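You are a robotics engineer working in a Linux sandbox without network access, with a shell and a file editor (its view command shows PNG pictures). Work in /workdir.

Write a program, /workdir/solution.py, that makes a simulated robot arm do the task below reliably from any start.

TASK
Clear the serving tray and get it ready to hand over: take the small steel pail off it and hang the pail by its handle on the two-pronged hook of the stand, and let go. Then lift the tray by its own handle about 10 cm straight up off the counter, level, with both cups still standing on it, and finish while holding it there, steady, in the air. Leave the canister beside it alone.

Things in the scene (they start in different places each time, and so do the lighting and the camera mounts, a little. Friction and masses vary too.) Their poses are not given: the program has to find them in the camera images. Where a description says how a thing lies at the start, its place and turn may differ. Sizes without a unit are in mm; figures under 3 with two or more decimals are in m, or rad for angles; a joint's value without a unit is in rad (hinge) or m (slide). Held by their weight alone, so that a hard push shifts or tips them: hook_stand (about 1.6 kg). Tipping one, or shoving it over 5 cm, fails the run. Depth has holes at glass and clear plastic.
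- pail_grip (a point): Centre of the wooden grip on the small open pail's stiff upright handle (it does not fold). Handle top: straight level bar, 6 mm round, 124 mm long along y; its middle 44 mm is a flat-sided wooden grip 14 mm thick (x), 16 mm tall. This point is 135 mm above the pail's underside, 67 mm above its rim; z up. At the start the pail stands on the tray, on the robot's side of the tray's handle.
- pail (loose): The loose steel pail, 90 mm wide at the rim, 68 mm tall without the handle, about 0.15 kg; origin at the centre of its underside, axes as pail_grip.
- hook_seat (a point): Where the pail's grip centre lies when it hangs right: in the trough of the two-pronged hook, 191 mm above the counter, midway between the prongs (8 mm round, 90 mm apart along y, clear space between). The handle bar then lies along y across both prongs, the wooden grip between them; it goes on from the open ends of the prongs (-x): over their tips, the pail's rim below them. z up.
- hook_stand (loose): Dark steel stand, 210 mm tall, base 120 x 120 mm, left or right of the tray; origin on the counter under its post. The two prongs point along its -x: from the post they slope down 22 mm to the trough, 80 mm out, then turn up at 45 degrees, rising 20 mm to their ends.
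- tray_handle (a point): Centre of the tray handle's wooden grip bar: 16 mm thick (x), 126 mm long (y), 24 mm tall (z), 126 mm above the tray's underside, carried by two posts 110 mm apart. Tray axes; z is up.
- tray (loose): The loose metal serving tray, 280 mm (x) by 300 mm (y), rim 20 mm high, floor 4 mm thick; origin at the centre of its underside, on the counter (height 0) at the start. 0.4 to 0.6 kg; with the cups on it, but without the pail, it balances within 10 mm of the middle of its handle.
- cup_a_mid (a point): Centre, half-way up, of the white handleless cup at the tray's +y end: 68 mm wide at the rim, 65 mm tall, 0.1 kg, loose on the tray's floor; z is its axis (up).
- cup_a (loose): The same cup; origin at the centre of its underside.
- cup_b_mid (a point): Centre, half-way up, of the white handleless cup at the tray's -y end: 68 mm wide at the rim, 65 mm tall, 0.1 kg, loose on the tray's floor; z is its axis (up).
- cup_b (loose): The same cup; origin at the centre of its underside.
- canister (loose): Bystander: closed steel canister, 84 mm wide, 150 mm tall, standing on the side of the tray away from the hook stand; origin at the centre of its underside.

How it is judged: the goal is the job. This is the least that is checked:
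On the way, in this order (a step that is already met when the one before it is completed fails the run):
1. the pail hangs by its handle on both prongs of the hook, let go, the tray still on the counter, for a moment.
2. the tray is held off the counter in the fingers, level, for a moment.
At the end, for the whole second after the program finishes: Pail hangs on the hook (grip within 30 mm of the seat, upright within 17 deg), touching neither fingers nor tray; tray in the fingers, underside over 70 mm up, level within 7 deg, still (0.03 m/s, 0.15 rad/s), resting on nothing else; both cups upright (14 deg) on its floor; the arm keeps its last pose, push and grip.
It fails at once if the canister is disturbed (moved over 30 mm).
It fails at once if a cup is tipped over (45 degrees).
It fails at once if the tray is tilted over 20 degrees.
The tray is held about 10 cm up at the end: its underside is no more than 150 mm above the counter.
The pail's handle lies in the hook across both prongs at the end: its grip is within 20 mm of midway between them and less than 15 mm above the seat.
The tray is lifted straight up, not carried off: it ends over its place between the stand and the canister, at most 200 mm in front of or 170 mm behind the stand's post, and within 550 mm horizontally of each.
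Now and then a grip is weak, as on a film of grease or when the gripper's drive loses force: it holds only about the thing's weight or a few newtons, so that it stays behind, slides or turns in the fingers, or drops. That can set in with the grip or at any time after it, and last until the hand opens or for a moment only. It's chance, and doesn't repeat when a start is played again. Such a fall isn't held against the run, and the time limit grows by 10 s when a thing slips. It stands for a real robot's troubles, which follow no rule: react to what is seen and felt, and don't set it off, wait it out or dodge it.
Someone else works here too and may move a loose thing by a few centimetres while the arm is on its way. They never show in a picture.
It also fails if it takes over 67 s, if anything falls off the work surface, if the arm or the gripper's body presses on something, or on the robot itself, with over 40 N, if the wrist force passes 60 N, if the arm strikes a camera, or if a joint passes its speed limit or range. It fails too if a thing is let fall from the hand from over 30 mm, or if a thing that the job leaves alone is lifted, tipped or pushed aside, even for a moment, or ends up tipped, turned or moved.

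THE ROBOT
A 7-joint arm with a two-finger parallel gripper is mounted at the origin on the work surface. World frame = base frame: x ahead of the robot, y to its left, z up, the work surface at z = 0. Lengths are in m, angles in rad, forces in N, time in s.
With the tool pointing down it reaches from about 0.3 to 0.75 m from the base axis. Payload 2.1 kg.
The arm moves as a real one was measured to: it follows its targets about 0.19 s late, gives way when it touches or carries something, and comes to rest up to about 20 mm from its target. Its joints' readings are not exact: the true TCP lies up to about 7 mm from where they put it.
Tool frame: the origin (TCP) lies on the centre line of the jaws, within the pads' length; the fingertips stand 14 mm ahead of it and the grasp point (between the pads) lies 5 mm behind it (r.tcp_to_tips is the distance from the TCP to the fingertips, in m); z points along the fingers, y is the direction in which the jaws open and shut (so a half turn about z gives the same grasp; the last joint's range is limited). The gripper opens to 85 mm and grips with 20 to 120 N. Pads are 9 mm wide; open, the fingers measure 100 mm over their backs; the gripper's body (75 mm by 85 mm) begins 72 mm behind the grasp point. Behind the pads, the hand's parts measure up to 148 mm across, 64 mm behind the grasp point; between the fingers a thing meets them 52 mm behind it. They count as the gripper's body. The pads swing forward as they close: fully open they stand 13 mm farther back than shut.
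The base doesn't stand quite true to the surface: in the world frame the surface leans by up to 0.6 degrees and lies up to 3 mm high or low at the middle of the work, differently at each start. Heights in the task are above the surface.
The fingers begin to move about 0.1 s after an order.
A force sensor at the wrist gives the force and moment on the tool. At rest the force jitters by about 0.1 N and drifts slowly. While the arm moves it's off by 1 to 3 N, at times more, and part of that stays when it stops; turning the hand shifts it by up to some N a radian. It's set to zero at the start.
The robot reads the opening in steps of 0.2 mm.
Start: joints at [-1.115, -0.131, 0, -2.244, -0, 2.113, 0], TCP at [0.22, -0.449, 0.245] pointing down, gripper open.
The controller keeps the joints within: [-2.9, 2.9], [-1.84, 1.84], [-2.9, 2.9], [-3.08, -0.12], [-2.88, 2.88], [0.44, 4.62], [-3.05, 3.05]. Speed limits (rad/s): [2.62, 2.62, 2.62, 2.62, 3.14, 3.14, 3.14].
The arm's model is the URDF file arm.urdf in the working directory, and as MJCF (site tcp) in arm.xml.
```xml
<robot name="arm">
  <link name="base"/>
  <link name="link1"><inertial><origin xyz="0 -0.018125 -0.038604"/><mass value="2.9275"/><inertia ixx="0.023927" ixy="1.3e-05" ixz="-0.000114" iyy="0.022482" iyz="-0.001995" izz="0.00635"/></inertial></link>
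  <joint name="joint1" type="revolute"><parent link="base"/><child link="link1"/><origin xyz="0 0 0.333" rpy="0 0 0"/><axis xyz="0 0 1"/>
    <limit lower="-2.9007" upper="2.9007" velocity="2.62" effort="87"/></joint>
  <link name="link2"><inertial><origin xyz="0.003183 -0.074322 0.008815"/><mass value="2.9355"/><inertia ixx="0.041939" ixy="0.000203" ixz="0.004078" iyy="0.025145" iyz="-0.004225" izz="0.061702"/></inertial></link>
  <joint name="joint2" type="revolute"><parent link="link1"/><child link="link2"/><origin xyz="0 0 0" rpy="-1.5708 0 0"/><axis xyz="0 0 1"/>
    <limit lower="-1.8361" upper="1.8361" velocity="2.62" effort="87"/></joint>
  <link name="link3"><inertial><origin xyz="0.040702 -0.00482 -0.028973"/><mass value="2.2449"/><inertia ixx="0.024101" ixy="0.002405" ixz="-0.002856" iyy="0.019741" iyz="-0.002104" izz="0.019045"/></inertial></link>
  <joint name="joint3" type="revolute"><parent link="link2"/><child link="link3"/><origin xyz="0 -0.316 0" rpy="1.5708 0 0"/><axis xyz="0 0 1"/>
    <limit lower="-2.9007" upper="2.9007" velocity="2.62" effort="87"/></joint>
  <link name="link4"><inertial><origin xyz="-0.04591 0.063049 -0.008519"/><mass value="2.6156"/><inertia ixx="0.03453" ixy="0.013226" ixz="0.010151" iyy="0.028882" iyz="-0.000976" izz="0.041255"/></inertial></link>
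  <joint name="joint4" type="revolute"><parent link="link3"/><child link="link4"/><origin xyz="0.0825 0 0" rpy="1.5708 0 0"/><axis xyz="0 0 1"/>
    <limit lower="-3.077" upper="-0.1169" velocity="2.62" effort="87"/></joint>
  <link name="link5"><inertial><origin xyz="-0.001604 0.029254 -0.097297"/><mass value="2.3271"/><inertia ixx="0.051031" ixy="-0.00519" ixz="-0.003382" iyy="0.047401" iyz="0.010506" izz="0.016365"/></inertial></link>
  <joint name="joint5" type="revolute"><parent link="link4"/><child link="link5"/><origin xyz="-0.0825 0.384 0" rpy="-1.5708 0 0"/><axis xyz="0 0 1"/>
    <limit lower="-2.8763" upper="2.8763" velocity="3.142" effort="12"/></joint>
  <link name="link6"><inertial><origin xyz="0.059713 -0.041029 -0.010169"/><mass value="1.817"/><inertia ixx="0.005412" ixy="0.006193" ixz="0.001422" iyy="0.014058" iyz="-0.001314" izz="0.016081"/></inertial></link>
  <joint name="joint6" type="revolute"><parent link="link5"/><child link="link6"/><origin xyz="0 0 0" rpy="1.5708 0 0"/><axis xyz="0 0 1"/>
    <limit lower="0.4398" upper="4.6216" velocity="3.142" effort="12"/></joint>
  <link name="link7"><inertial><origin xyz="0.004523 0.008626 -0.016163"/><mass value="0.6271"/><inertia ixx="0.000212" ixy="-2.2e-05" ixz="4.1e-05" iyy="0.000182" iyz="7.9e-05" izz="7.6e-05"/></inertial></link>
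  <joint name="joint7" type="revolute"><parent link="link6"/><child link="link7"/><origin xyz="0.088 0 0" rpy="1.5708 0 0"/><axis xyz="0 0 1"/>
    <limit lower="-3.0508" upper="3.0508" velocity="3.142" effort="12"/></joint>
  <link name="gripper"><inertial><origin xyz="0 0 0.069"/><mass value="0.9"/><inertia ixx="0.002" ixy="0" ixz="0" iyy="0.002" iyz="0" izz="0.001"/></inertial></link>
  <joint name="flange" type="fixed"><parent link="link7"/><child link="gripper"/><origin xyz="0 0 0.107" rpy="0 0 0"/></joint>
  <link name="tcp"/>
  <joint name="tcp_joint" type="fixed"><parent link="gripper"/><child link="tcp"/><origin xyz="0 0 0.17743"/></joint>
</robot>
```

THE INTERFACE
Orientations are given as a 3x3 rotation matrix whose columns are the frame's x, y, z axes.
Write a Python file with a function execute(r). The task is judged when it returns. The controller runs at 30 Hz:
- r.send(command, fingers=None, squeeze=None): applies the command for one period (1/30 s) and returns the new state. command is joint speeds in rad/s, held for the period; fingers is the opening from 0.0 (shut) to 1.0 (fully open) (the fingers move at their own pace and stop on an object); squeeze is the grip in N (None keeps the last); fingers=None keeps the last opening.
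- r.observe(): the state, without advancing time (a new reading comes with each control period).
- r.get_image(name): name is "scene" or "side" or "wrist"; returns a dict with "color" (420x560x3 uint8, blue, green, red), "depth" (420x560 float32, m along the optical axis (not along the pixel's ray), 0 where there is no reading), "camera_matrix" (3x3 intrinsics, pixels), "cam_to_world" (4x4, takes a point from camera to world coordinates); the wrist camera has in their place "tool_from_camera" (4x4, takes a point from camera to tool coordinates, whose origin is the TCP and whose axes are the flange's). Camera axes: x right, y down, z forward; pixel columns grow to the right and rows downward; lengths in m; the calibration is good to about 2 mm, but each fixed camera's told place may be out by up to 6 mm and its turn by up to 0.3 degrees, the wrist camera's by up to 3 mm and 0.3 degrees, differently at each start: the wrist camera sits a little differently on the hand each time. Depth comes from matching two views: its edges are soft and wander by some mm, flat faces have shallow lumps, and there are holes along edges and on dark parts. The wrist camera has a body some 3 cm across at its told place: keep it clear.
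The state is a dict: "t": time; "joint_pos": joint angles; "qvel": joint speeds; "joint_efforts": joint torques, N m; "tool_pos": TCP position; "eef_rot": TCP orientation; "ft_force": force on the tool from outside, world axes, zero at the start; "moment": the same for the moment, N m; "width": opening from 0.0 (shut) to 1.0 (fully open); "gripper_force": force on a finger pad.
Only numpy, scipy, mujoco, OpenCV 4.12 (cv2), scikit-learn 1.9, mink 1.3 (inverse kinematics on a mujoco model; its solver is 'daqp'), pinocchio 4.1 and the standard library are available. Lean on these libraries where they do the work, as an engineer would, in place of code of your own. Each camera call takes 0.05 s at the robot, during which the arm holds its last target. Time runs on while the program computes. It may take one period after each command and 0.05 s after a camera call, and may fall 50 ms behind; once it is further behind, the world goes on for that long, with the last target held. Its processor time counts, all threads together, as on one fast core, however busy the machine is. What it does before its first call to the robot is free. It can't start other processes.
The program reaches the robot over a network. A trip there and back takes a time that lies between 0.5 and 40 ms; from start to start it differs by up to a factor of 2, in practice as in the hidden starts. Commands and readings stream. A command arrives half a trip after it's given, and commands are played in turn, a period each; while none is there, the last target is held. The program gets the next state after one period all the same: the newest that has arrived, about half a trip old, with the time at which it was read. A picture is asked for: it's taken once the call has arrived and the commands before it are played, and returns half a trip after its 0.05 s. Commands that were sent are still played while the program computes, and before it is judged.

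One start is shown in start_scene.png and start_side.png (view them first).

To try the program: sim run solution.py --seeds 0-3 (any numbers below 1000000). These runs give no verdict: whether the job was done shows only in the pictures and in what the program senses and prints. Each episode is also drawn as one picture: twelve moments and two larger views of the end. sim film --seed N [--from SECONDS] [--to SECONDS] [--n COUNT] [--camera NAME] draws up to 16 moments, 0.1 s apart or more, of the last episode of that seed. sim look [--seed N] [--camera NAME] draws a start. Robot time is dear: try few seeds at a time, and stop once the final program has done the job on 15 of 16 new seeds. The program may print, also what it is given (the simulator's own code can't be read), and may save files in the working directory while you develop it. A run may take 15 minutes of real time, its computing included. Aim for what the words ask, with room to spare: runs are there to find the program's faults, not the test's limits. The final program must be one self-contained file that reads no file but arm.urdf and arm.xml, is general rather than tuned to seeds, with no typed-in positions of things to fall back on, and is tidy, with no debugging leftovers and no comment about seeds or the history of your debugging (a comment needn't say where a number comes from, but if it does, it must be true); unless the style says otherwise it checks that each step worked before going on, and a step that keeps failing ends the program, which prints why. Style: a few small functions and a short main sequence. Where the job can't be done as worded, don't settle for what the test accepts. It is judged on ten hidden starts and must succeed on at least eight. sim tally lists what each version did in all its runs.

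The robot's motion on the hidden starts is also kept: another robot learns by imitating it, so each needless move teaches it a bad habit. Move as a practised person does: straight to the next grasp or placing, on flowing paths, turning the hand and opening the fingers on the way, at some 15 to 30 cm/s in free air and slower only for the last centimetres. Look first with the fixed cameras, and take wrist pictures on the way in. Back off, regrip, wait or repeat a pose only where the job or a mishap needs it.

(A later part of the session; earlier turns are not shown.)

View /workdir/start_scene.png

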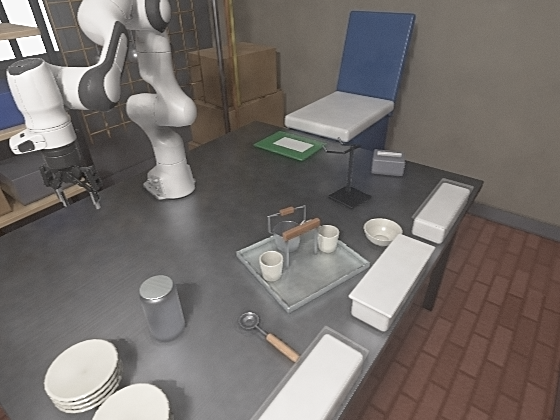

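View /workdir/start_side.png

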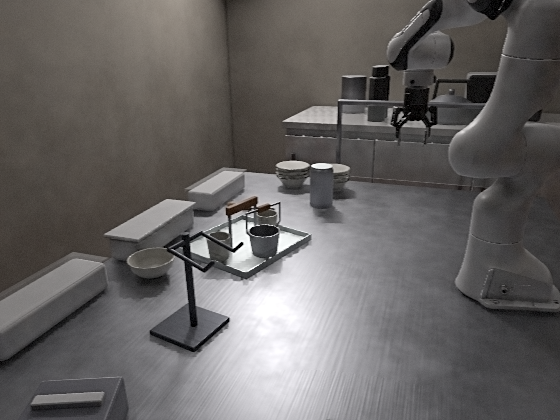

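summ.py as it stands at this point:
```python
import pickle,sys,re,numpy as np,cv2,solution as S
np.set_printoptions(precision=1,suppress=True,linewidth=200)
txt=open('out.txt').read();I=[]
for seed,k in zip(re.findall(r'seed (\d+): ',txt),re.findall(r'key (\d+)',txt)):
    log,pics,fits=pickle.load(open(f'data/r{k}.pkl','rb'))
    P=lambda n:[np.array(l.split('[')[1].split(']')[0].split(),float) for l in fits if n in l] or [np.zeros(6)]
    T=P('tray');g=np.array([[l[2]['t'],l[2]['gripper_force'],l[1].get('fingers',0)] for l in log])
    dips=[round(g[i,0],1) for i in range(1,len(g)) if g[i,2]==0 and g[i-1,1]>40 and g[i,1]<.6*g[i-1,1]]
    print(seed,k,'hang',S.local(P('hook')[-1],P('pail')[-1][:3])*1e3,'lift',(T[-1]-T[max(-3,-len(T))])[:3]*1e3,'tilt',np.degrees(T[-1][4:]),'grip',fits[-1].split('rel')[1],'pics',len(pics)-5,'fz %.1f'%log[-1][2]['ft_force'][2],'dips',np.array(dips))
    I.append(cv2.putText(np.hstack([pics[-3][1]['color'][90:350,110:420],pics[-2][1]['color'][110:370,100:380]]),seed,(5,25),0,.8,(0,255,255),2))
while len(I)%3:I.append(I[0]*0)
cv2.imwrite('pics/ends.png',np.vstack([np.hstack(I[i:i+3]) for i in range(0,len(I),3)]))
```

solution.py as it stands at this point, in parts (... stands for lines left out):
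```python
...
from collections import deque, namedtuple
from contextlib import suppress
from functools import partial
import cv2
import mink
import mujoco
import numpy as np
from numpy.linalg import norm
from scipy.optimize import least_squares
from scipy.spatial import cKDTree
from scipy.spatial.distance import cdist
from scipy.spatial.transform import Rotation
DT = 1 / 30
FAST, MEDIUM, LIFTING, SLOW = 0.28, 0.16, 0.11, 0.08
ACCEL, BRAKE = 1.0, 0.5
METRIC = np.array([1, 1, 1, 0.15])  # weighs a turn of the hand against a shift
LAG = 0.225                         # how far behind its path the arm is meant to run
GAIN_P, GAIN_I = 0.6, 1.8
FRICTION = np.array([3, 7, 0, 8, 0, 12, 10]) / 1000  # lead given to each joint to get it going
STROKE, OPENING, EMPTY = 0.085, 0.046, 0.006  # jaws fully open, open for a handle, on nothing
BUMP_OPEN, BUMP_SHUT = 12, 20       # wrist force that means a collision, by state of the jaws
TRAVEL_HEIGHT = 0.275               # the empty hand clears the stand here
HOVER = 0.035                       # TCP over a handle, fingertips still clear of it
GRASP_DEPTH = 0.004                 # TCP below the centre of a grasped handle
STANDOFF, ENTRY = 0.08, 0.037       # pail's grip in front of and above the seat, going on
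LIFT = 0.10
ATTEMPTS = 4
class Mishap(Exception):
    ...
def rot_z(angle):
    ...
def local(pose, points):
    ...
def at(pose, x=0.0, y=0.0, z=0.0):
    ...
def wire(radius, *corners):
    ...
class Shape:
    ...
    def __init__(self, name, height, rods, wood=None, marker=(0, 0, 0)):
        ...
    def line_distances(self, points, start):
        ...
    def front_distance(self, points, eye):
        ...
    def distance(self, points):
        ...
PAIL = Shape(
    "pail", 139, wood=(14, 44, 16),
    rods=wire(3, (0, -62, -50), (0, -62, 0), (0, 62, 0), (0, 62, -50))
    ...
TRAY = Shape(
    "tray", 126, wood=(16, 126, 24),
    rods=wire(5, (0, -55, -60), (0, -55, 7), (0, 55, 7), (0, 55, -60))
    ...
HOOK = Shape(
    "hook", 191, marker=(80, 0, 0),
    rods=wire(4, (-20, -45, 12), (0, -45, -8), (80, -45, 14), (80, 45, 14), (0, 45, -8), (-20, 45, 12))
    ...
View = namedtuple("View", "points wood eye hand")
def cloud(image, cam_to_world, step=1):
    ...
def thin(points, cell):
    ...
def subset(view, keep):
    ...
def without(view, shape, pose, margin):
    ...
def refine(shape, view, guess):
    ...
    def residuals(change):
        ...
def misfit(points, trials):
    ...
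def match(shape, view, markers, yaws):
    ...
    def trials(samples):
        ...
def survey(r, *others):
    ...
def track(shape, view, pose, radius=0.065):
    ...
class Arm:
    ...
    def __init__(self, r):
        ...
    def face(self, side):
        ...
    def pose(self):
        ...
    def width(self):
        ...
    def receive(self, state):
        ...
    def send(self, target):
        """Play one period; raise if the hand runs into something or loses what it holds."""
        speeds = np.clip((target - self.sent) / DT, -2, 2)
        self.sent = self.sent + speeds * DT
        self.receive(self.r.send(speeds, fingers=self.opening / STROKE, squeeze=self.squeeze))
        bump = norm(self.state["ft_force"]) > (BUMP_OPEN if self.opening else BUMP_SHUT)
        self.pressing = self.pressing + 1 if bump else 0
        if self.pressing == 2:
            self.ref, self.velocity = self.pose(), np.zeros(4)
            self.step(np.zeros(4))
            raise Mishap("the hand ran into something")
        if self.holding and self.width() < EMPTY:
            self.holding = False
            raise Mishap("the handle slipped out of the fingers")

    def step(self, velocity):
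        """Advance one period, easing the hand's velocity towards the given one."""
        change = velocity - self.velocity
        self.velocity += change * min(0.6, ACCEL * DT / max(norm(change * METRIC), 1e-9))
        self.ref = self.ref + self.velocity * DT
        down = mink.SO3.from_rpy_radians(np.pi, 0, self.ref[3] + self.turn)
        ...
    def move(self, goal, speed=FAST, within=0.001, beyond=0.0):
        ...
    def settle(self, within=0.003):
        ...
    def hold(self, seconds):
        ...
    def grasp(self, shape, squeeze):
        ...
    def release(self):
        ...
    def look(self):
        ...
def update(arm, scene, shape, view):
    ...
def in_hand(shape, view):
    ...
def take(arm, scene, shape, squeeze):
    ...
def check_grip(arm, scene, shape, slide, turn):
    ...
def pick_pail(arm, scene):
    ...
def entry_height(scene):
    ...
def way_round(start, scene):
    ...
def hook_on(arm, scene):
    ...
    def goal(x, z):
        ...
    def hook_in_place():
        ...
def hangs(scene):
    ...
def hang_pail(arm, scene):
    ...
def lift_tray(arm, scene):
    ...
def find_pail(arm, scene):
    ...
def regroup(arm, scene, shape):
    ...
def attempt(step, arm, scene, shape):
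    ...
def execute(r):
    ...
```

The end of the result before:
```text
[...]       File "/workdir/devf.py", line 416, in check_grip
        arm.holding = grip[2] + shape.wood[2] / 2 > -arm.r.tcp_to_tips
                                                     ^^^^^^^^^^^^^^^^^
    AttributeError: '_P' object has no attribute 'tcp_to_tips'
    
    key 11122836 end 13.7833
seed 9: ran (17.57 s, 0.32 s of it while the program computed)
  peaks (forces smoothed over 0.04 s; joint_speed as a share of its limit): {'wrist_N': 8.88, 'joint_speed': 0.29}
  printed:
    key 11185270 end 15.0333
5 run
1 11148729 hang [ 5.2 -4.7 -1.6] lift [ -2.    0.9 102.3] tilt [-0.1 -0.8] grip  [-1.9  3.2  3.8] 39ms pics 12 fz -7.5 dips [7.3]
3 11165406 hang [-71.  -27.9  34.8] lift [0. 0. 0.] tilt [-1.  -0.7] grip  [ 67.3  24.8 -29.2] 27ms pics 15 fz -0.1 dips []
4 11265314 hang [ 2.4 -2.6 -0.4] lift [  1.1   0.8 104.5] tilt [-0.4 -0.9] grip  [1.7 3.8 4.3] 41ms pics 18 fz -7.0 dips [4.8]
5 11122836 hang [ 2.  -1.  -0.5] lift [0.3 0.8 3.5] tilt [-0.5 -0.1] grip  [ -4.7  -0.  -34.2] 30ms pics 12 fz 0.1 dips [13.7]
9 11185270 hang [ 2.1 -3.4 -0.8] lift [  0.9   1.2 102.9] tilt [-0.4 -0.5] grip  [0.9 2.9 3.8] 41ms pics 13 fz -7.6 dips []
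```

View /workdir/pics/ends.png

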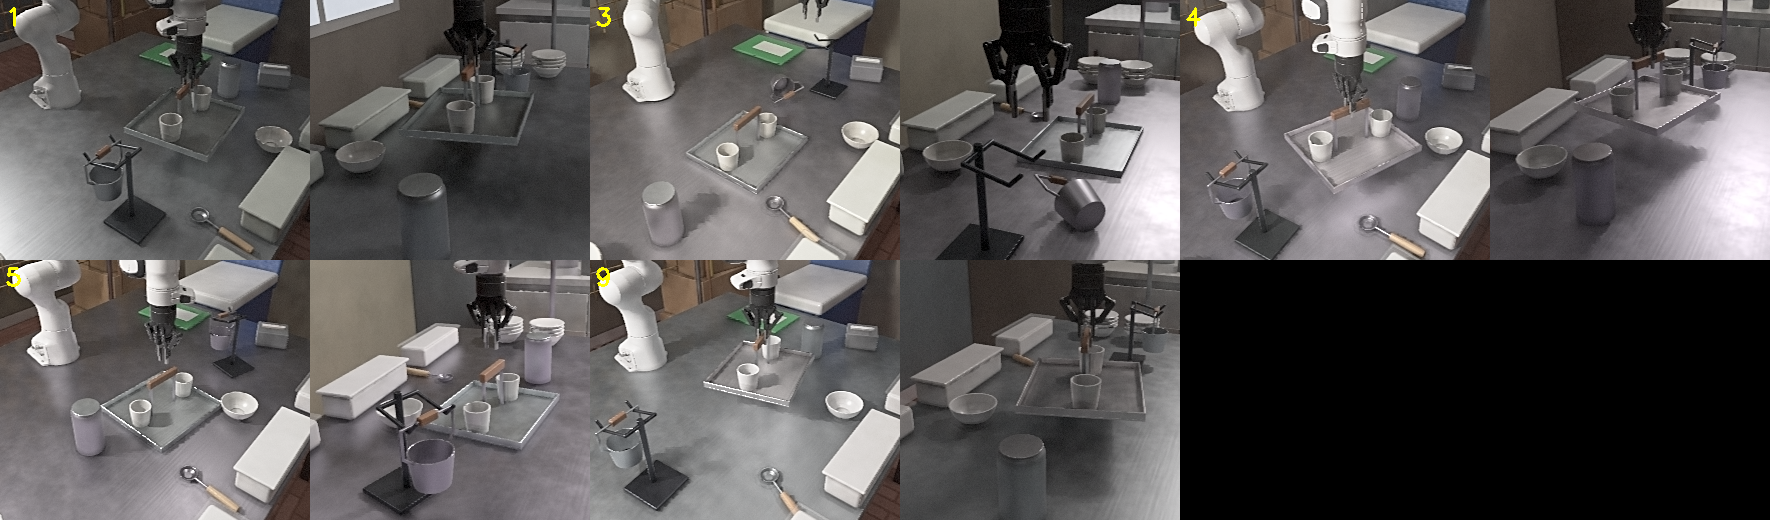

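```bash
cd /workdir; python3 - <<'E'
s=open('solution.py').read()
a=s.index("        if self.pressing == 2:");b=s.index("    def step(")
s=s[:a]+'''        if self.pressing == 2:
            self.abort("the hand ran into something")
        if self.holding and self.width() < EMPTY:
            self.holding = False
            self.abort("the handle slipped out of the fingers")

    def abort(self, why):
        """End the path where the hand is now."""
        self.ref, self.velocity = self.pose(), np.zeros(4)
        self.history.extend([np.r_[self.state["t"], self.state["joint_pos"]]] * self.history.maxlen)
        self.step(np.zeros(4))
        raise Mishap(why)

'''+s[b:]
open('solution.py','w').write(s)
E
sed -i 's/s.r=r;s.log/s.r=r;s.tcp_to_tips=r.tcp_to_tips;s.log/' tail.py
cat solution.py tail.py fault.py > devf.py; sim run devf.py --seeds 1,5 | grep -v drawn | tee out.txt; python3 summ.py; cat solution.py; awk 'length>100' solution.py
```

```text
seed 1: ran (16.23 s, 0.28 s of it while the program computed)
  peaks (forces smoothed over 0.04 s; joint_speed as a share of its limit): {'wrist_N': 16.94, 'joint_speed': 0.27}
  printed:
    FAULT 7.2333
    hang_pail, 7.7 s: the handle slipped out of the fingers
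    hang_pail, 7.8 s: the hand ran into something
    key 11148729 end 13.7167
seed 5: ran (21.07 s, 0.39 s of it while the program computed)
  peaks (forces smoothed over 0.04 s; joint_speed as a share of its limit): {'wrist_N': 19.41, 'joint_speed': 0.31}
  printed:
    FAULT 13.5667
    lift_tray, 13.8 s: the tray is slipping in the fingers
    key 11122836 end 18.5417
2 run
1 11148729 hang [ 3.2 -2.8 -1.4] lift [ -2.7   1.  102.2] tilt [-0.1 -0.7] grip  [-2.2  4.1  3.4] 41ms pics 12 fz -7.4 dips [7.4]
5 11122836 hang [ 1.9 -0.5 -0.6] lift [  0.1  -0.7 101.2] tilt [-0.5 -0.1] grip  [-0.6  0.5  3.1] 45ms pics 17 fz -6.8 dips [13.7]
"""Hang the pail on the hook, then lift the tray 10 cm and hold it there.

A thing's pose is [x, y, z, yaw, pitch, roll]; a goal for the hand is [x, y, z, yaw],
with the jaws closing along the x axis of that yaw. Units are m, rad, N and s.
"""
from collections import deque, namedtuple
from contextlib import suppress
from functools import partial

import cv2
import mink
import mujoco
import numpy as np
from numpy.linalg import norm
from scipy.optimize import least_squares
from scipy.spatial import cKDTree
from scipy.spatial.distance import cdist
from scipy.spatial.transform import Rotation

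DT = 1 / 30
FAST, MEDIUM, LIFTING, SLOW = 0.28, 0.16, 0.11, 0.08
ACCEL, BRAKE = 1.0, 0.5
METRIC = np.array([1, 1, 1, 0.15])  # weighs a turn of the hand against a shift
LAG = 0.225                         # how far behind its path the arm is meant to run
GAIN_P, GAIN_I = 0.6, 1.8
FRICTION = np.array([3, 7, 0, 8, 0, 12, 10]) / 1000  # lead given to each joint to get it going
STROKE, OPENING, EMPTY = 0.085, 0.046, 0.006  # jaws fully open, open for a handle, on nothing
BUMP_OPEN, BUMP_SHUT = 12, 20       # wrist force that means a collision, by state of the jaws
TRAVEL_HEIGHT = 0.275               # the empty hand clears the stand here
HOVER = 0.035                       # TCP over a handle, fingertips still clear of it
GRASP_DEPTH = 0.004                 # TCP below the centre of a grasped handle
STANDOFF, ENTRY = 0.08, 0.037       # pail's grip in front of and above the seat, going on
LIFT = 0.10
ATTEMPTS = 4


class Mishap(Exception):
    """A step did not work; the message says why."""


# ---------------------------------------------------------------- shapes

def rot_z(angle):
    c, s = np.cos(angle), np.sin(angle)
    return np.array([[c, -s, 0], [s, c, 0], [0, 0, 1]])


def local(pose, points):
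    """World points in the frame of a pose."""
    return (points - pose[:3]) @ Rotation.from_euler("ZYX", pose[3:]).as_matrix()


def at(pose, x=0.0, y=0.0, z=0.0):
    """The goal at an offset along the levelled axes of a pose."""
    return np.r_[pose[:3] + rot_z(pose[3]) @ [x, y, z], pose[3]]


def wire(radius, *corners):
    return [(*a, *b, radius) for a, b in zip(corners, corners[1:])]


class Shape:
    """Rods, and a wooden block at the origin if there is one. Arguments are in mm.

    height is that of the origin over the counter at rest; marker is where, seen from
    above, the part lies that a search starts from: the wood, or else the post.
    """

    def __init__(self, name, height, rods, wood=None, marker=(0, 0, 0)):
        self.name, self.height = name, height / 1000
        self.marker = np.array(marker) / 1000
        self.wood = None if wood is None else np.array(wood) / 1000
        rods = np.array(rods) / 1000
        self.start, self.span, self.radius = rods[:, :3], rods[:, 3:6] - rods[:, :3], rods[:, 6]
        self.samples = np.vstack([
            np.linspace(a, a + span, 2 + min(int(norm(span) / 0.02), 6))[1:]
            for a, span in zip(self.start, self.span)])

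    def line_distances(self, points, start):
        length2 = (self.span ** 2).sum(1)
        along = points @ self.span.T - (start * self.span).sum(1)
        t = np.clip(along / length2, 0, 1)
        return np.sqrt(abs(cdist(points, start, "sqeuclidean") - 2 * t * along + t * t * length2))

    def front_distance(self, points, eye):
        """Distance from points to the side of the rods that faces the eye, in the shape's frame."""
        out = np.cross(np.cross(self.span, eye - self.start), self.span)
        fronts = self.start + out * (0.8 * self.radius / norm(out, axis=1))[:, None]
        return self.line_distances(points, fronts).min(1)

    def distance(self, points):
        """Signed distance from points in the shape's frame to its surface."""
        gap = (self.line_distances(points, self.start) - self.radius).min(1)
        if self.wood is None:
            return gap
        out = abs(points) - self.wood / 2
        return np.minimum(gap, norm(np.maximum(out, 0), axis=1) + np.minimum(out.max(1), 0))


PAIL = Shape(
    "pail", 139, wood=(14, 44, 16),
    rods=wire(3, (0, -62, -50), (0, -62, 0), (0, 62, 0), (0, 62, -50))
    + wire(3, (0, -19, 5), (0, 19, 5))
    + wire(2, *[(45 * np.cos(a), 45 * np.sin(a), -69) for a in np.linspace(0, 2 * np.pi, 17)]))
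TRAY = Shape(
    "tray", 126, wood=(16, 126, 24),
    rods=wire(5, (0, -55, -60), (0, -55, 7), (0, 55, 7), (0, 55, -60))
    + wire(3, *[(138 * i, 148 * j, -109) for i, j in [(1, 1), (1, -1), (-1, -1), (-1, 1), (1, 1)]]))
HOOK = Shape(
    "hook", 191, marker=(80, 0, 0),
    rods=wire(4, (-20, -45, 12), (0, -45, -8), (80, -45, 14), (80, 45, 14), (0, 45, -8), (-20, 45, 12))
    + wire(8, (80, 0, 12), (80, 0, -160)))


# ---------------------------------------------------------------- seeing

View = namedtuple("View", "points wood eye hand")


def cloud(image, cam_to_world, step=1):
    """World points of a picture, and which of them have the colour of wood."""
    k, depth = image["camera_matrix"], image["depth"][::step, ::step]
    v, u = np.nonzero(depth)
    d = depth[v, u]
    points = np.c_[(u * step - k[0, 2]) / k[0, 0] * d, (v * step - k[1, 2]) / k[1, 1] * d, d]
    hsv = cv2.cvtColor(image["color"], cv2.COLOR_BGR2HSV)
    wood = cv2.inRange(hsv, (2, 70, 30), (20, 255, 255))[v * step, u * step] > 0
    return points @ cam_to_world[:3, :3].T + cam_to_world[:3, 3], wood


def thin(points, cell):
    """One point for each occupied cell of a grid."""
    keys = np.floor(points / cell).astype(int) @ [1, 1 << 12, 1 << 24]
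    return points[np.unique(keys, return_index=True)[1]]


def subset(view, keep):
    return view._replace(points=view.points[keep], wood=view.wood[keep])


def without(view, shape, pose, margin):
    """The view less the points on a thing already found."""
    keep = norm(view.points - pose[:3], axis=1) > 0.1
    keep[~keep] = shape.distance(local(pose, view.points[~keep])) > margin
    return subset(view, keep)


def refine(shape, view, guess):
    """Fit a shape to the points near it, with a weak pull to the guessed angles."""
    def residuals(change):
        return np.r_[distance(local(guess + change, near)), np.repeat(0.02 * change[3:], 15)]

    p = local(guess, view.points)
    points = view.points[((p > shape.samples.min(0) - 0.03) & (p < shape.samples.max(0) + 0.03)).all(1)]
    front = partial(shape.front_distance, eye=local(guess, view.eye))
    change = np.zeros(6)
    for distance, gate in ((front, 0.014), (front, 0.009), (shape.distance, 0.004)):
        near = points[distance(local(guess + change, points)) < gate]
        near = near[::len(near) // 300 + 1]
        if len(near) < 20:
            raise Mishap(f"no upright {shape.name} is to be seen")
        change = least_squares(residuals, change, loss="soft_l1", f_scale=gate / 3,
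                               x_scale=[0.01] * 3 + [0.15] * 3, ftol=3e-3, max_nfev=10).x
    return guess + change


def misfit(points, trials):
    """The mean distance, capped, from each trial's samples to the nearest points."""
    tree = cKDTree(thin(points, 0.004), balanced_tree=False)
    return np.minimum(tree.query(trials, distance_upper_bound=0.015)[0], 0.015).mean(-1)


def match(shape, view, markers, yaws):
    """Try a shape at each marker and yaw, and refine the pose that the points cover best."""
    def trials(samples):
        return np.array([markers[:, None] + (samples - shape.marker) @ rot_z(a).T for a in yaws])

    if not len(markers):
        raise Mishap(f"no upright {shape.name} is to be seen")
    markers = thin(markers, 0.007)
    cost = misfit(view.points, trials(shape.samples))
    if shape.wood is not None:
        spine = np.linspace([0, -0.5, 0.3], [0, 0.5, 0.3], 5) * shape.wood
        cost = (cost + misfit(view.points[view.wood], trials(spine))) / 2
    if cost.min() > (0.0135 if shape.wood is None else 0.0095):
        raise Mishap(f"too little of the {shape.name} is seen")
    i, j = np.unravel_index(cost.argmin(), cost.shape)
    return refine(shape, view, np.r_[markers[j] - rot_z(yaws[i]) @ shape.marker, yaws[i], 0, 0])


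def survey(r, *others):
    """Find the tray and then the other shapes, standing within reach, with the fixed cameras."""
    images = [r.get_image(name) for name in ("scene", "side")]
    points, wood = map(np.concatenate, zip(*[cloud(im, im["cam_to_world"]) for im in images]))
    x, y, z = points.T
    reach = (x > 0.15) & (x * x + y * y < 0.85 ** 2)
    flat = points[reach & (abs(z) < 0.015)][::40]
    plane = least_squares(lambda p: flat[:, :2] @ p[:2] + p[2] - flat[:, 2], np.zeros(3),
                          loss="cauchy", f_scale=0.002).x
    height = z - points[:, :2] @ plane[:2] - plane[2]
    eye = np.mean([im["cam_to_world"][:3, 3] for im in images], axis=0)
    view = subset(View(points, wood, eye, None), reach & (height > 0.014) & (height < 0.225))
    scene = {}
    for shape in dict.fromkeys((TRAY, *others)):
        level = view.points[:, :2] @ plane[:2] + plane[2] + shape.height
        pick = (abs(view.points[:, 2] - level) < 0.02) & (view.wood | (shape.wood is None))
        markers = np.c_[view.points[pick, :2], level[pick]]
        scene[shape] = match(shape, view, markers, np.radians(range(-90, 90, 10)))
        view = without(view, shape, scene[shape], 0.02)
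    return scene


def track(shape, view, pose, radius=0.065):
    """Find a shape in a wrist view, near where it is expected."""
    rise = view.points[:, 2] - pose[2]
    near = norm(view.points[:, :2] - at(pose, *shape.marker)[:2], axis=1) < radius
    part = subset(view, (rise > shape.samples[:, 2].min() - 0.02) & (rise < 0.04))
    if shape is HOOK:
        post = thin(view.points[near & (abs(rise + 0.085) < 0.055)] * [1, 1, 0], 0.007)
        markers = np.vstack([post + [0, 0, pose[2] + dz] for dz in (-0.008, 0, 0.008)])
        return match(shape, part, markers, [pose[3]])
    markers = view.points[near & view.wood & (abs(rise) < 0.04)]
    if len(markers):
        markers[:, 2] = np.percentile(markers[:, 2], 85) - shape.wood[2] / 2
    pose = match(shape, part, markers, pose[3] + np.linspace(-0.3, 0.3, 5))
    if shape is TRAY:
        # Little else in view fixes the tray along its handle: go by the end nearest the camera.
        x, y, z = local(pose, part.points).T
        top = y[(abs(x) < 0.006) & (abs(y) < 0.11) & (abs(z - shape.wood[2] / 2) < 0.004)]
        side = np.sign(local(pose, view.eye)[1])
        pose[:4] = at(pose, y=side * (np.max(side * top, initial=0) - shape.wood[1] / 2))
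    return pose


# ---------------------------------------------------------------- moving

class Arm:
    """Steers the downward hand along smooth paths and trims out the arm's sag and friction."""

    def __init__(self, r):
        model = mujoco.MjModel.from_xml_path("arm.xml")
        self.ik = mink.Configuration(model)
        self.tcp = mink.FrameTask("tcp", "site", position_cost=1.0, orientation_cost=1.0)
        self.posture = mink.PostureTask(model, cost=[0, 0, 0.05, 0, 0, 0, 0])
        self.limits = [mink.ConfigurationLimit(model, min_distance_from_limits=0.1)]
        self.r, self.state = r, r.observe()
        self.ik.update(self.state["joint_pos"])
        self.posture.set_target(self.ik.q)
        self.sent, self.trim, self.drag = self.ik.q, np.zeros(7), np.zeros(7)
        self.history = deque([np.r_[self.state["t"], self.ik.q]], maxlen=15)
        self.velocity = np.zeros(4)
        self.opening, self.squeeze, self.holding, self.pressing = OPENING, None, False, 0
        self.face(-1)
        self.picked_at = None

    def face(self, side):
        """Of the two equal grasps, use the one whose camera looks to that side (+1: left)."""
        self.turn = side * np.pi / 2
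        self.ref = self.pose()

    def pose(self):
        """The hand's measured pose; its yaw runs on without a jump across the work area."""
        x_axis, q = self.state["eef_rot"][:, 0], self.state["joint_pos"]
        yaw = np.unwrap([q[0] + q[2] - q[6], np.arctan2(x_axis[1], x_axis[0])])[1]
        return np.r_[self.state["tool_pos"], yaw - self.turn]

    def width(self):
        return self.state["width"] * STROKE

    def receive(self, state):
        self.state = state
        self.history.append(np.r_[state["t"], self.ik.q])

    def send(self, target):
        """Play one period; raise if the hand runs into something or loses what it holds."""
        speeds = np.clip((target - self.sent) / DT, -2, 2)
        self.sent = self.sent + speeds * DT
        self.receive(self.r.send(speeds, fingers=self.opening / STROKE, squeeze=self.squeeze))
        bump = norm(self.state["ft_force"]) > (BUMP_OPEN if self.opening else BUMP_SHUT)
        self.pressing = self.pressing + 1 if bump else 0
        if self.pressing == 2:
            self.abort("the hand ran into something")
        if self.holding and self.width() < EMPTY:
            self.holding = False
            self.abort("the handle slipped out of the fingers")

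    def abort(self, why):
        """End the path where the hand is now."""
        self.ref, self.velocity = self.pose(), np.zeros(4)
        self.history.extend([np.r_[self.state["t"], self.state["joint_pos"]]] * self.history.maxlen)
        self.step(np.zeros(4))
        raise Mishap(why)

    def step(self, velocity):
        """Advance one period, easing the hand's velocity towards the given one."""
        change = velocity - self.velocity
        self.velocity += change * min(0.6, ACCEL * DT / max(norm(change * METRIC), 1e-9))
        self.ref = self.ref + self.velocity * DT
        down = mink.SO3.from_rpy_radians(np.pi, 0, self.ref[3] + self.turn)
        self.tcp.set_target(mink.SE3.from_rotation_and_translation(down, self.ref[:3]))
        speeds = mink.solve_ik(self.ik, [self.tcp, self.posture], DT, "daqp",
                               damping=1e-5, limits=self.limits)
        self.ik.integrate_inplace(speeds, DT)
        times, *joints = np.transpose(self.history)
        due = [np.interp(self.state["t"] - LAG, times, joint) for joint in joints]
        error = due - self.state["joint_pos"]
        self.trim = np.clip(self.trim + GAIN_I * error * DT, -0.1, 0.1)
        self.drag = np.clip(self.drag + 3 * speeds * DT, -FRICTION, FRICTION)
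        self.send(self.ik.q + self.drag + GAIN_P * error + self.trim)

    def move(self, goal, speed=FAST, within=0.001, beyond=0.0):
        """Head for a goal and return, still moving, once within a distance of it.

        beyond is how far the path goes on after the goal, and so puts off the braking.
        """
        while (gap := norm((goal - self.ref) * METRIC)) > within:
            left = gap + beyond
            self.step((goal - self.ref) / gap * min(speed, np.sqrt(2 * BRAKE * left), 7 * left))

    def settle(self, within=0.003):
        """Stop, and give the arm a moment to catch up with its path."""
        for _ in range(12):
            if norm((self.pose() - self.ref) * METRIC) < within and norm(self.velocity) < 0.01:
                break
            self.step(np.zeros(4))

    def hold(self, seconds):
        self.velocity = np.zeros(4)
        for _ in range(round(seconds / DT)):
            self.send(self.sent)

    def grasp(self, shape, squeeze):
        """Close on a shape's wooden grip and check that it is between the pads."""
        self.opening, self.squeeze = 0.0, squeeze
        for _ in range(45):
            before = self.width()
            self.hold(DT)
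            if self.state["gripper_force"] > 0.7 * squeeze or (
                    self.width() < OPENING / 2 and abs(self.width() - before) < 1e-4):
                break
        self.hold(2 * DT)
        if not EMPTY < self.width() < shape.wood[0] + 0.004:
            raise Mishap(f"the fingers missed the {shape.name}'s grip")
        self.holding, self.picked_at = True, self.pose()

    def release(self):
        self.opening, self.holding = OPENING, False
        for _ in range(45):
            if self.width() > 0.7 * OPENING:
                return
            self.hold(DT)
        raise Mishap("the fingers do not open")

    def look(self):
        """A wrist picture as world points, without the hand, and the hand's pose for it."""
        before, hand = self.state, self.pose()
        image = self.r.get_image("wrist")
        self.receive(self.r.observe())
        share = 1 - 0.055 / max(self.state["t"] - before["t"], 0.055)
        hand += share * (self.pose() - hand)
        rotation = before["eef_rot"] + share * (self.state["eef_rot"] - before["eef_rot"])
        points, wood = cloud(image, image["tool_from_camera"], step=3)
        x, y, z = points.T
        fingers = (z < 0.02) & (abs(x) < 0.022) & (abs(y) > self.width() / 2 - 0.003)
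        keep = (z > -0.03) & ~fingers
        eye = rotation @ image["tool_from_camera"][:3, 3] + hand[:3]
        return View(points[keep] @ rotation.T + hand[:3], wood[keep], eye, hand)


# ---------------------------------------------------------------- the job

def update(arm, scene, shape, view):
    """Refresh a thing's pose from a wrist view, or failing that with the fixed cameras.

    Return whether the wrist view showed it where it was thought to be.
    """
    old = scene[shape]
    try:
        scene[shape] = track(shape, view, old)
    except Mishap:
        arm.settle()
        scene[shape] = survey(arm.r, shape)[shape]
        return False
    return norm((scene[shape] - old)[:4] * [1, 1, 0, 0.05]) < 0.008


def in_hand(shape, view):
    """The pose of the held thing, and its place relative to the TCP in the hand's axes."""
    pose = track(shape, view, view.hand, radius=0.025)
    return pose, (pose[:3] - view.hand[:3]) @ rot_z(view.hand[3])


def take(arm, scene, shape, squeeze):
    """Swing in to a handle, following it in wrist pictures, and grasp it; return a view from above."""
    if norm(scene[shape][:2] - arm.ref[:2]) > 0.08:
        arm.move(at(scene[shape], z=TRAVEL_HEIGHT - scene[shape][2]), within=0.07, beyond=0.05)
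        arm.move(at(scene[shape], z=0.085), within=0.035, beyond=0.02)
        update(arm, scene, shape, arm.look())
    for _ in range(ATTEMPTS):
        arm.move(at(scene[shape], z=HOVER), MEDIUM, within=0.004, beyond=0.007)
        view = arm.look()
        if not update(arm, scene, shape, view):
            continue
        arm.move(at(scene[shape], z=0.01), SLOW, within=0.008, beyond=0.02)
        arm.move(at(scene[shape], z=-GRASP_DEPTH), SLOW)
        arm.settle()
        if update(arm, scene, shape, arm.look()):
            arm.grasp(shape, squeeze)
            return view
        arm.move(at(arm.ref, z=GRASP_DEPTH + HOVER), MEDIUM, within=0.004)
    raise Mishap(f"the {shape.name} does not keep its place")


def check_grip(arm, scene, shape, slide, turn):
    """Check that a lifted thing is squeezed, and has slid and turned no more than allowed."""
    pose, grip = in_hand(shape, arm.look())
    slid = scene[shape][2] - arm.picked_at[2] - grip[2]
    weak = arm.state["gripper_force"] < 0.15 * arm.squeeze
    if weak or slid > slide or norm(pose[4:] - scene[shape][4:]) > turn:
        arm.picked_at[2] += slid
        arm.holding = grip[2] + shape.wood[2] / 2 > -arm.r.tcp_to_tips
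        raise Mishap(f"the {shape.name} is slipping in the fingers")


def pick_pail(arm, scene):
    """Lift the pail to the height of the hook's mouth, its rim clear of the tray's handle."""
    view = take(arm, scene, PAIL, squeeze=50)
    with suppress(Mishap):
        scene[TRAY] = track(TRAY, without(view, PAIL, scene[PAIL], 0.005), scene[TRAY])
    x, y, _ = local(scene[TRAY], arm.ref[:3])
    if abs(x) < 0.063 and abs(y) < 0.11:
        arm.move(np.r_[at(scene[TRAY], -0.07, y)[:2], at(arm.ref, z=0.025)[2:]], SLOW, within=0.006)
    arm.move(at(arm.ref, z=entry_height(scene) - arm.ref[2]), MEDIUM, within=0.015, beyond=0.1)
    check_grip(arm, scene, PAIL, slide=0.007, turn=0.25)


def entry_height(scene):
    return scene[HOOK][2] + ENTRY - GRASP_DEPTH


def way_round(start, scene):
    """A point beside the hook's mouth by which the pail clears prongs and tray handle."""
    hook, tray = scene[HOOK], scene[TRAY]
    x, y, _ = local(hook, start[:3])
    share = 0.13 / max(abs(y), 0.13)
    x = min(-STANDOFF + share * (x + STANDOFF), -STANDOFF)
    handle = np.linspace(at(tray, y=-0.063), at(tray, y=0.063), 9)
    for bow in np.arange(0, 0.1, 0.01):
        via = at(hook, x - bow, share * y, ENTRY - GRASP_DEPTH)
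        path = np.r_[np.linspace(start, via, 20), np.linspace(via, at(hook, -STANDOFF), 10)]
        gaps = cdist(path[:, :2], handle[:, :2]).min(1)
        if gaps.min() >= min(0.072, gaps[0] - 0.002):
            break
    return via


def hook_on(arm, scene):
    """Carry the pail to the hook, over the prongs' tips and down into the trough."""
    grip = np.array([0, 0, GRASP_DEPTH])

    def goal(x, z):
        return at(scene[HOOK], *([x, 0, z] - grip))

    def hook_in_place():
        view = arm.look()
        scene[PAIL], grip[:] = in_hand(PAIL, view)
        return update(arm, scene, HOOK, without(view, PAIL, scene[PAIL], 0.004))

    arm.move(way_round(arm.ref, scene), within=0.03, beyond=0.1)
    arm.move(goal(-STANDOFF, ENTRY), within=0.035, beyond=0.01)
    hook_in_place()
    for _ in range(ATTEMPTS):
        x, y, _ = local(scene[HOOK], arm.ref[:3]) + grip
        if x > -0.008 and abs(y) < 0.015:  # the hook has moved, both prongs still in the handle
            arm.move(at(arm.ref, z=0.015), SLOW, within=0.004, beyond=0.02)
            arm.move(goal(0.002, 0.015), SLOW, within=0.004, beyond=0.015)
        else:
            if x > -0.045:  # too close to the prongs to line up: back straight out first
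                arm.move(at(goal(x, ENTRY), y=y), MEDIUM, within=0.008)
                arm.move(at(goal(-0.05, ENTRY), y=y), MEDIUM, within=0.008)
            arm.move(goal(-0.055, ENTRY), MEDIUM, within=0.005, beyond=0.005)
            if not hook_in_place():
                continue
            arm.move(goal(-0.03, ENTRY), SLOW, within=0.008, beyond=0.05)
            arm.move(goal(0.002, ENTRY - 0.005), SLOW, within=0.008, beyond=0.03)
        arm.move(goal(0.002, 0), SLOW)
        arm.settle(within=0.005)
        if hook_in_place():
            return
    raise Mishap("the hook does not keep its place")


def hangs(scene):
    offset = local(scene[HOOK], scene[PAIL][:3])
    return (abs(offset) < [0.02, 0.016, 0.01]).all() and norm(scene[PAIL][4:]) < 0.25


def hang_pail(arm, scene):
    if not arm.holding:
        if hangs(scene):
            return
        pick_pail(arm, scene)
    hook_on(arm, scene)
    arm.release()
    arm.move(at(arm.ref, z=0.075), MEDIUM, within=0.02, beyond=0.05)
    view = arm.look()
    scene[PAIL] = track(PAIL, view, scene[HOOK])
    update(arm, scene, HOOK, without(view, PAIL, scene[PAIL], 0.004))
    if not hangs(scene):
        raise Mishap("the pail does not hang in the trough of the hook")


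def lift_tray(arm, scene):
    """Lift the tray straight up, easing aside only if its rim would brush the hung pail."""
    take(arm, scene, TRAY, squeeze=100)
    start = arm.ref
    x, y, _ = local(scene[TRAY], scene[PAIL][:3])
    aside = -np.sign(y) * max(0.23 - abs(y), 0) if abs(x) < 0.2 else 0
    arm.move(at(start, y=aside, z=0.6 * LIFT), LIFTING, within=0.005, beyond=0.4 * LIFT)
    check_grip(arm, scene, TRAY, slide=0.006, turn=0.08)
    arm.move(at(start, y=aside, z=LIFT), LIFTING)
    arm.settle()
    arm.hold(0.2)
    check_grip(arm, scene, TRAY, slide=0.006, turn=0.08)
    arm.hold(DT)


def find_pail(arm, scene):
    """Look for a lost pail under the hand, on the hook included, then with the fixed cameras."""
    view = without(arm.look(), TRAY, scene[TRAY], 0.02)
    wood = view.points[view.wood & (view.points[:, 2] > 0.11)]
    if len(wood) > 20:
        centre = np.median(wood, axis=0)
        along = np.linalg.svd((wood - centre)[:, :2], full_matrices=False)[2][0]
        scene[PAIL] = np.r_[centre, np.arctan(-along[0] / along[1]), 0, 0]
        update(arm, scene, PAIL, view)
    else:
        scene[PAIL] = survey(arm.r, PAIL)[PAIL]


def regroup(arm, scene, shape):
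    """After a mishap: keep a carried pail, or put back what was just picked up and look again."""
    carrying = arm.holding and shape is PAIL and norm(arm.ref[:2] - arm.picked_at[:2]) > 0.05
    with suppress(Mishap):
        if carrying:
            arm.move(at(arm.ref, z=entry_height(scene) - arm.ref[2]), MEDIUM, within=0.004)
            arm.hold(0.15)  # fingers that have lost the pail shut in this time
        elif arm.holding:
            arm.move(arm.picked_at, MEDIUM)
            arm.settle()
    if carrying and arm.holding:
        return
    arm.release()
    clear = scene[shape][2] + 0.06
    arm.move(at(arm.ref, z=max(clear - arm.ref[2], 0)), MEDIUM, within=0.01)
    arm.settle(within=0.01)
    if shape is PAIL:
        find_pail(arm, scene)
    else:
        update(arm, scene, TRAY, arm.look())


def attempt(step, arm, scene, shape):
    for tried in range(ATTEMPTS):
        try:
            if tried:
                regroup(arm, scene, shape)
            return step(arm, scene)
        except Mishap as why:
            print(f"{step.__name__}, {arm.state['t']:.1f} s: {why}")
    raise Mishap(f"{step.__name__} failed {ATTEMPTS} times")


def execute(r):
    arm = Arm(r)
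    try:
        scene = survey(r, PAIL, HOOK)
        arm.face(np.sign(scene[HOOK][1] - scene[TRAY][1]))
        attempt(hang_pail, arm, scene, PAIL)
        attempt(lift_tray, arm, scene, TRAY)
    except Mishap as why:
        print(f"Stopping: {why}.")
    rods=wire(4, (-20, -45, 12), (0, -45, -8), (80, -45, 14), (80, 45, 14), (0, 45, -8), (-20, 45, 12))
    points = view.points[((p > shape.samples.min(0) - 0.03) & (p < shape.samples.max(0) + 0.03)).all(1)]
    """Swing in to a handle, following it in wrist pictures, and grasp it; return a view from above."""
```

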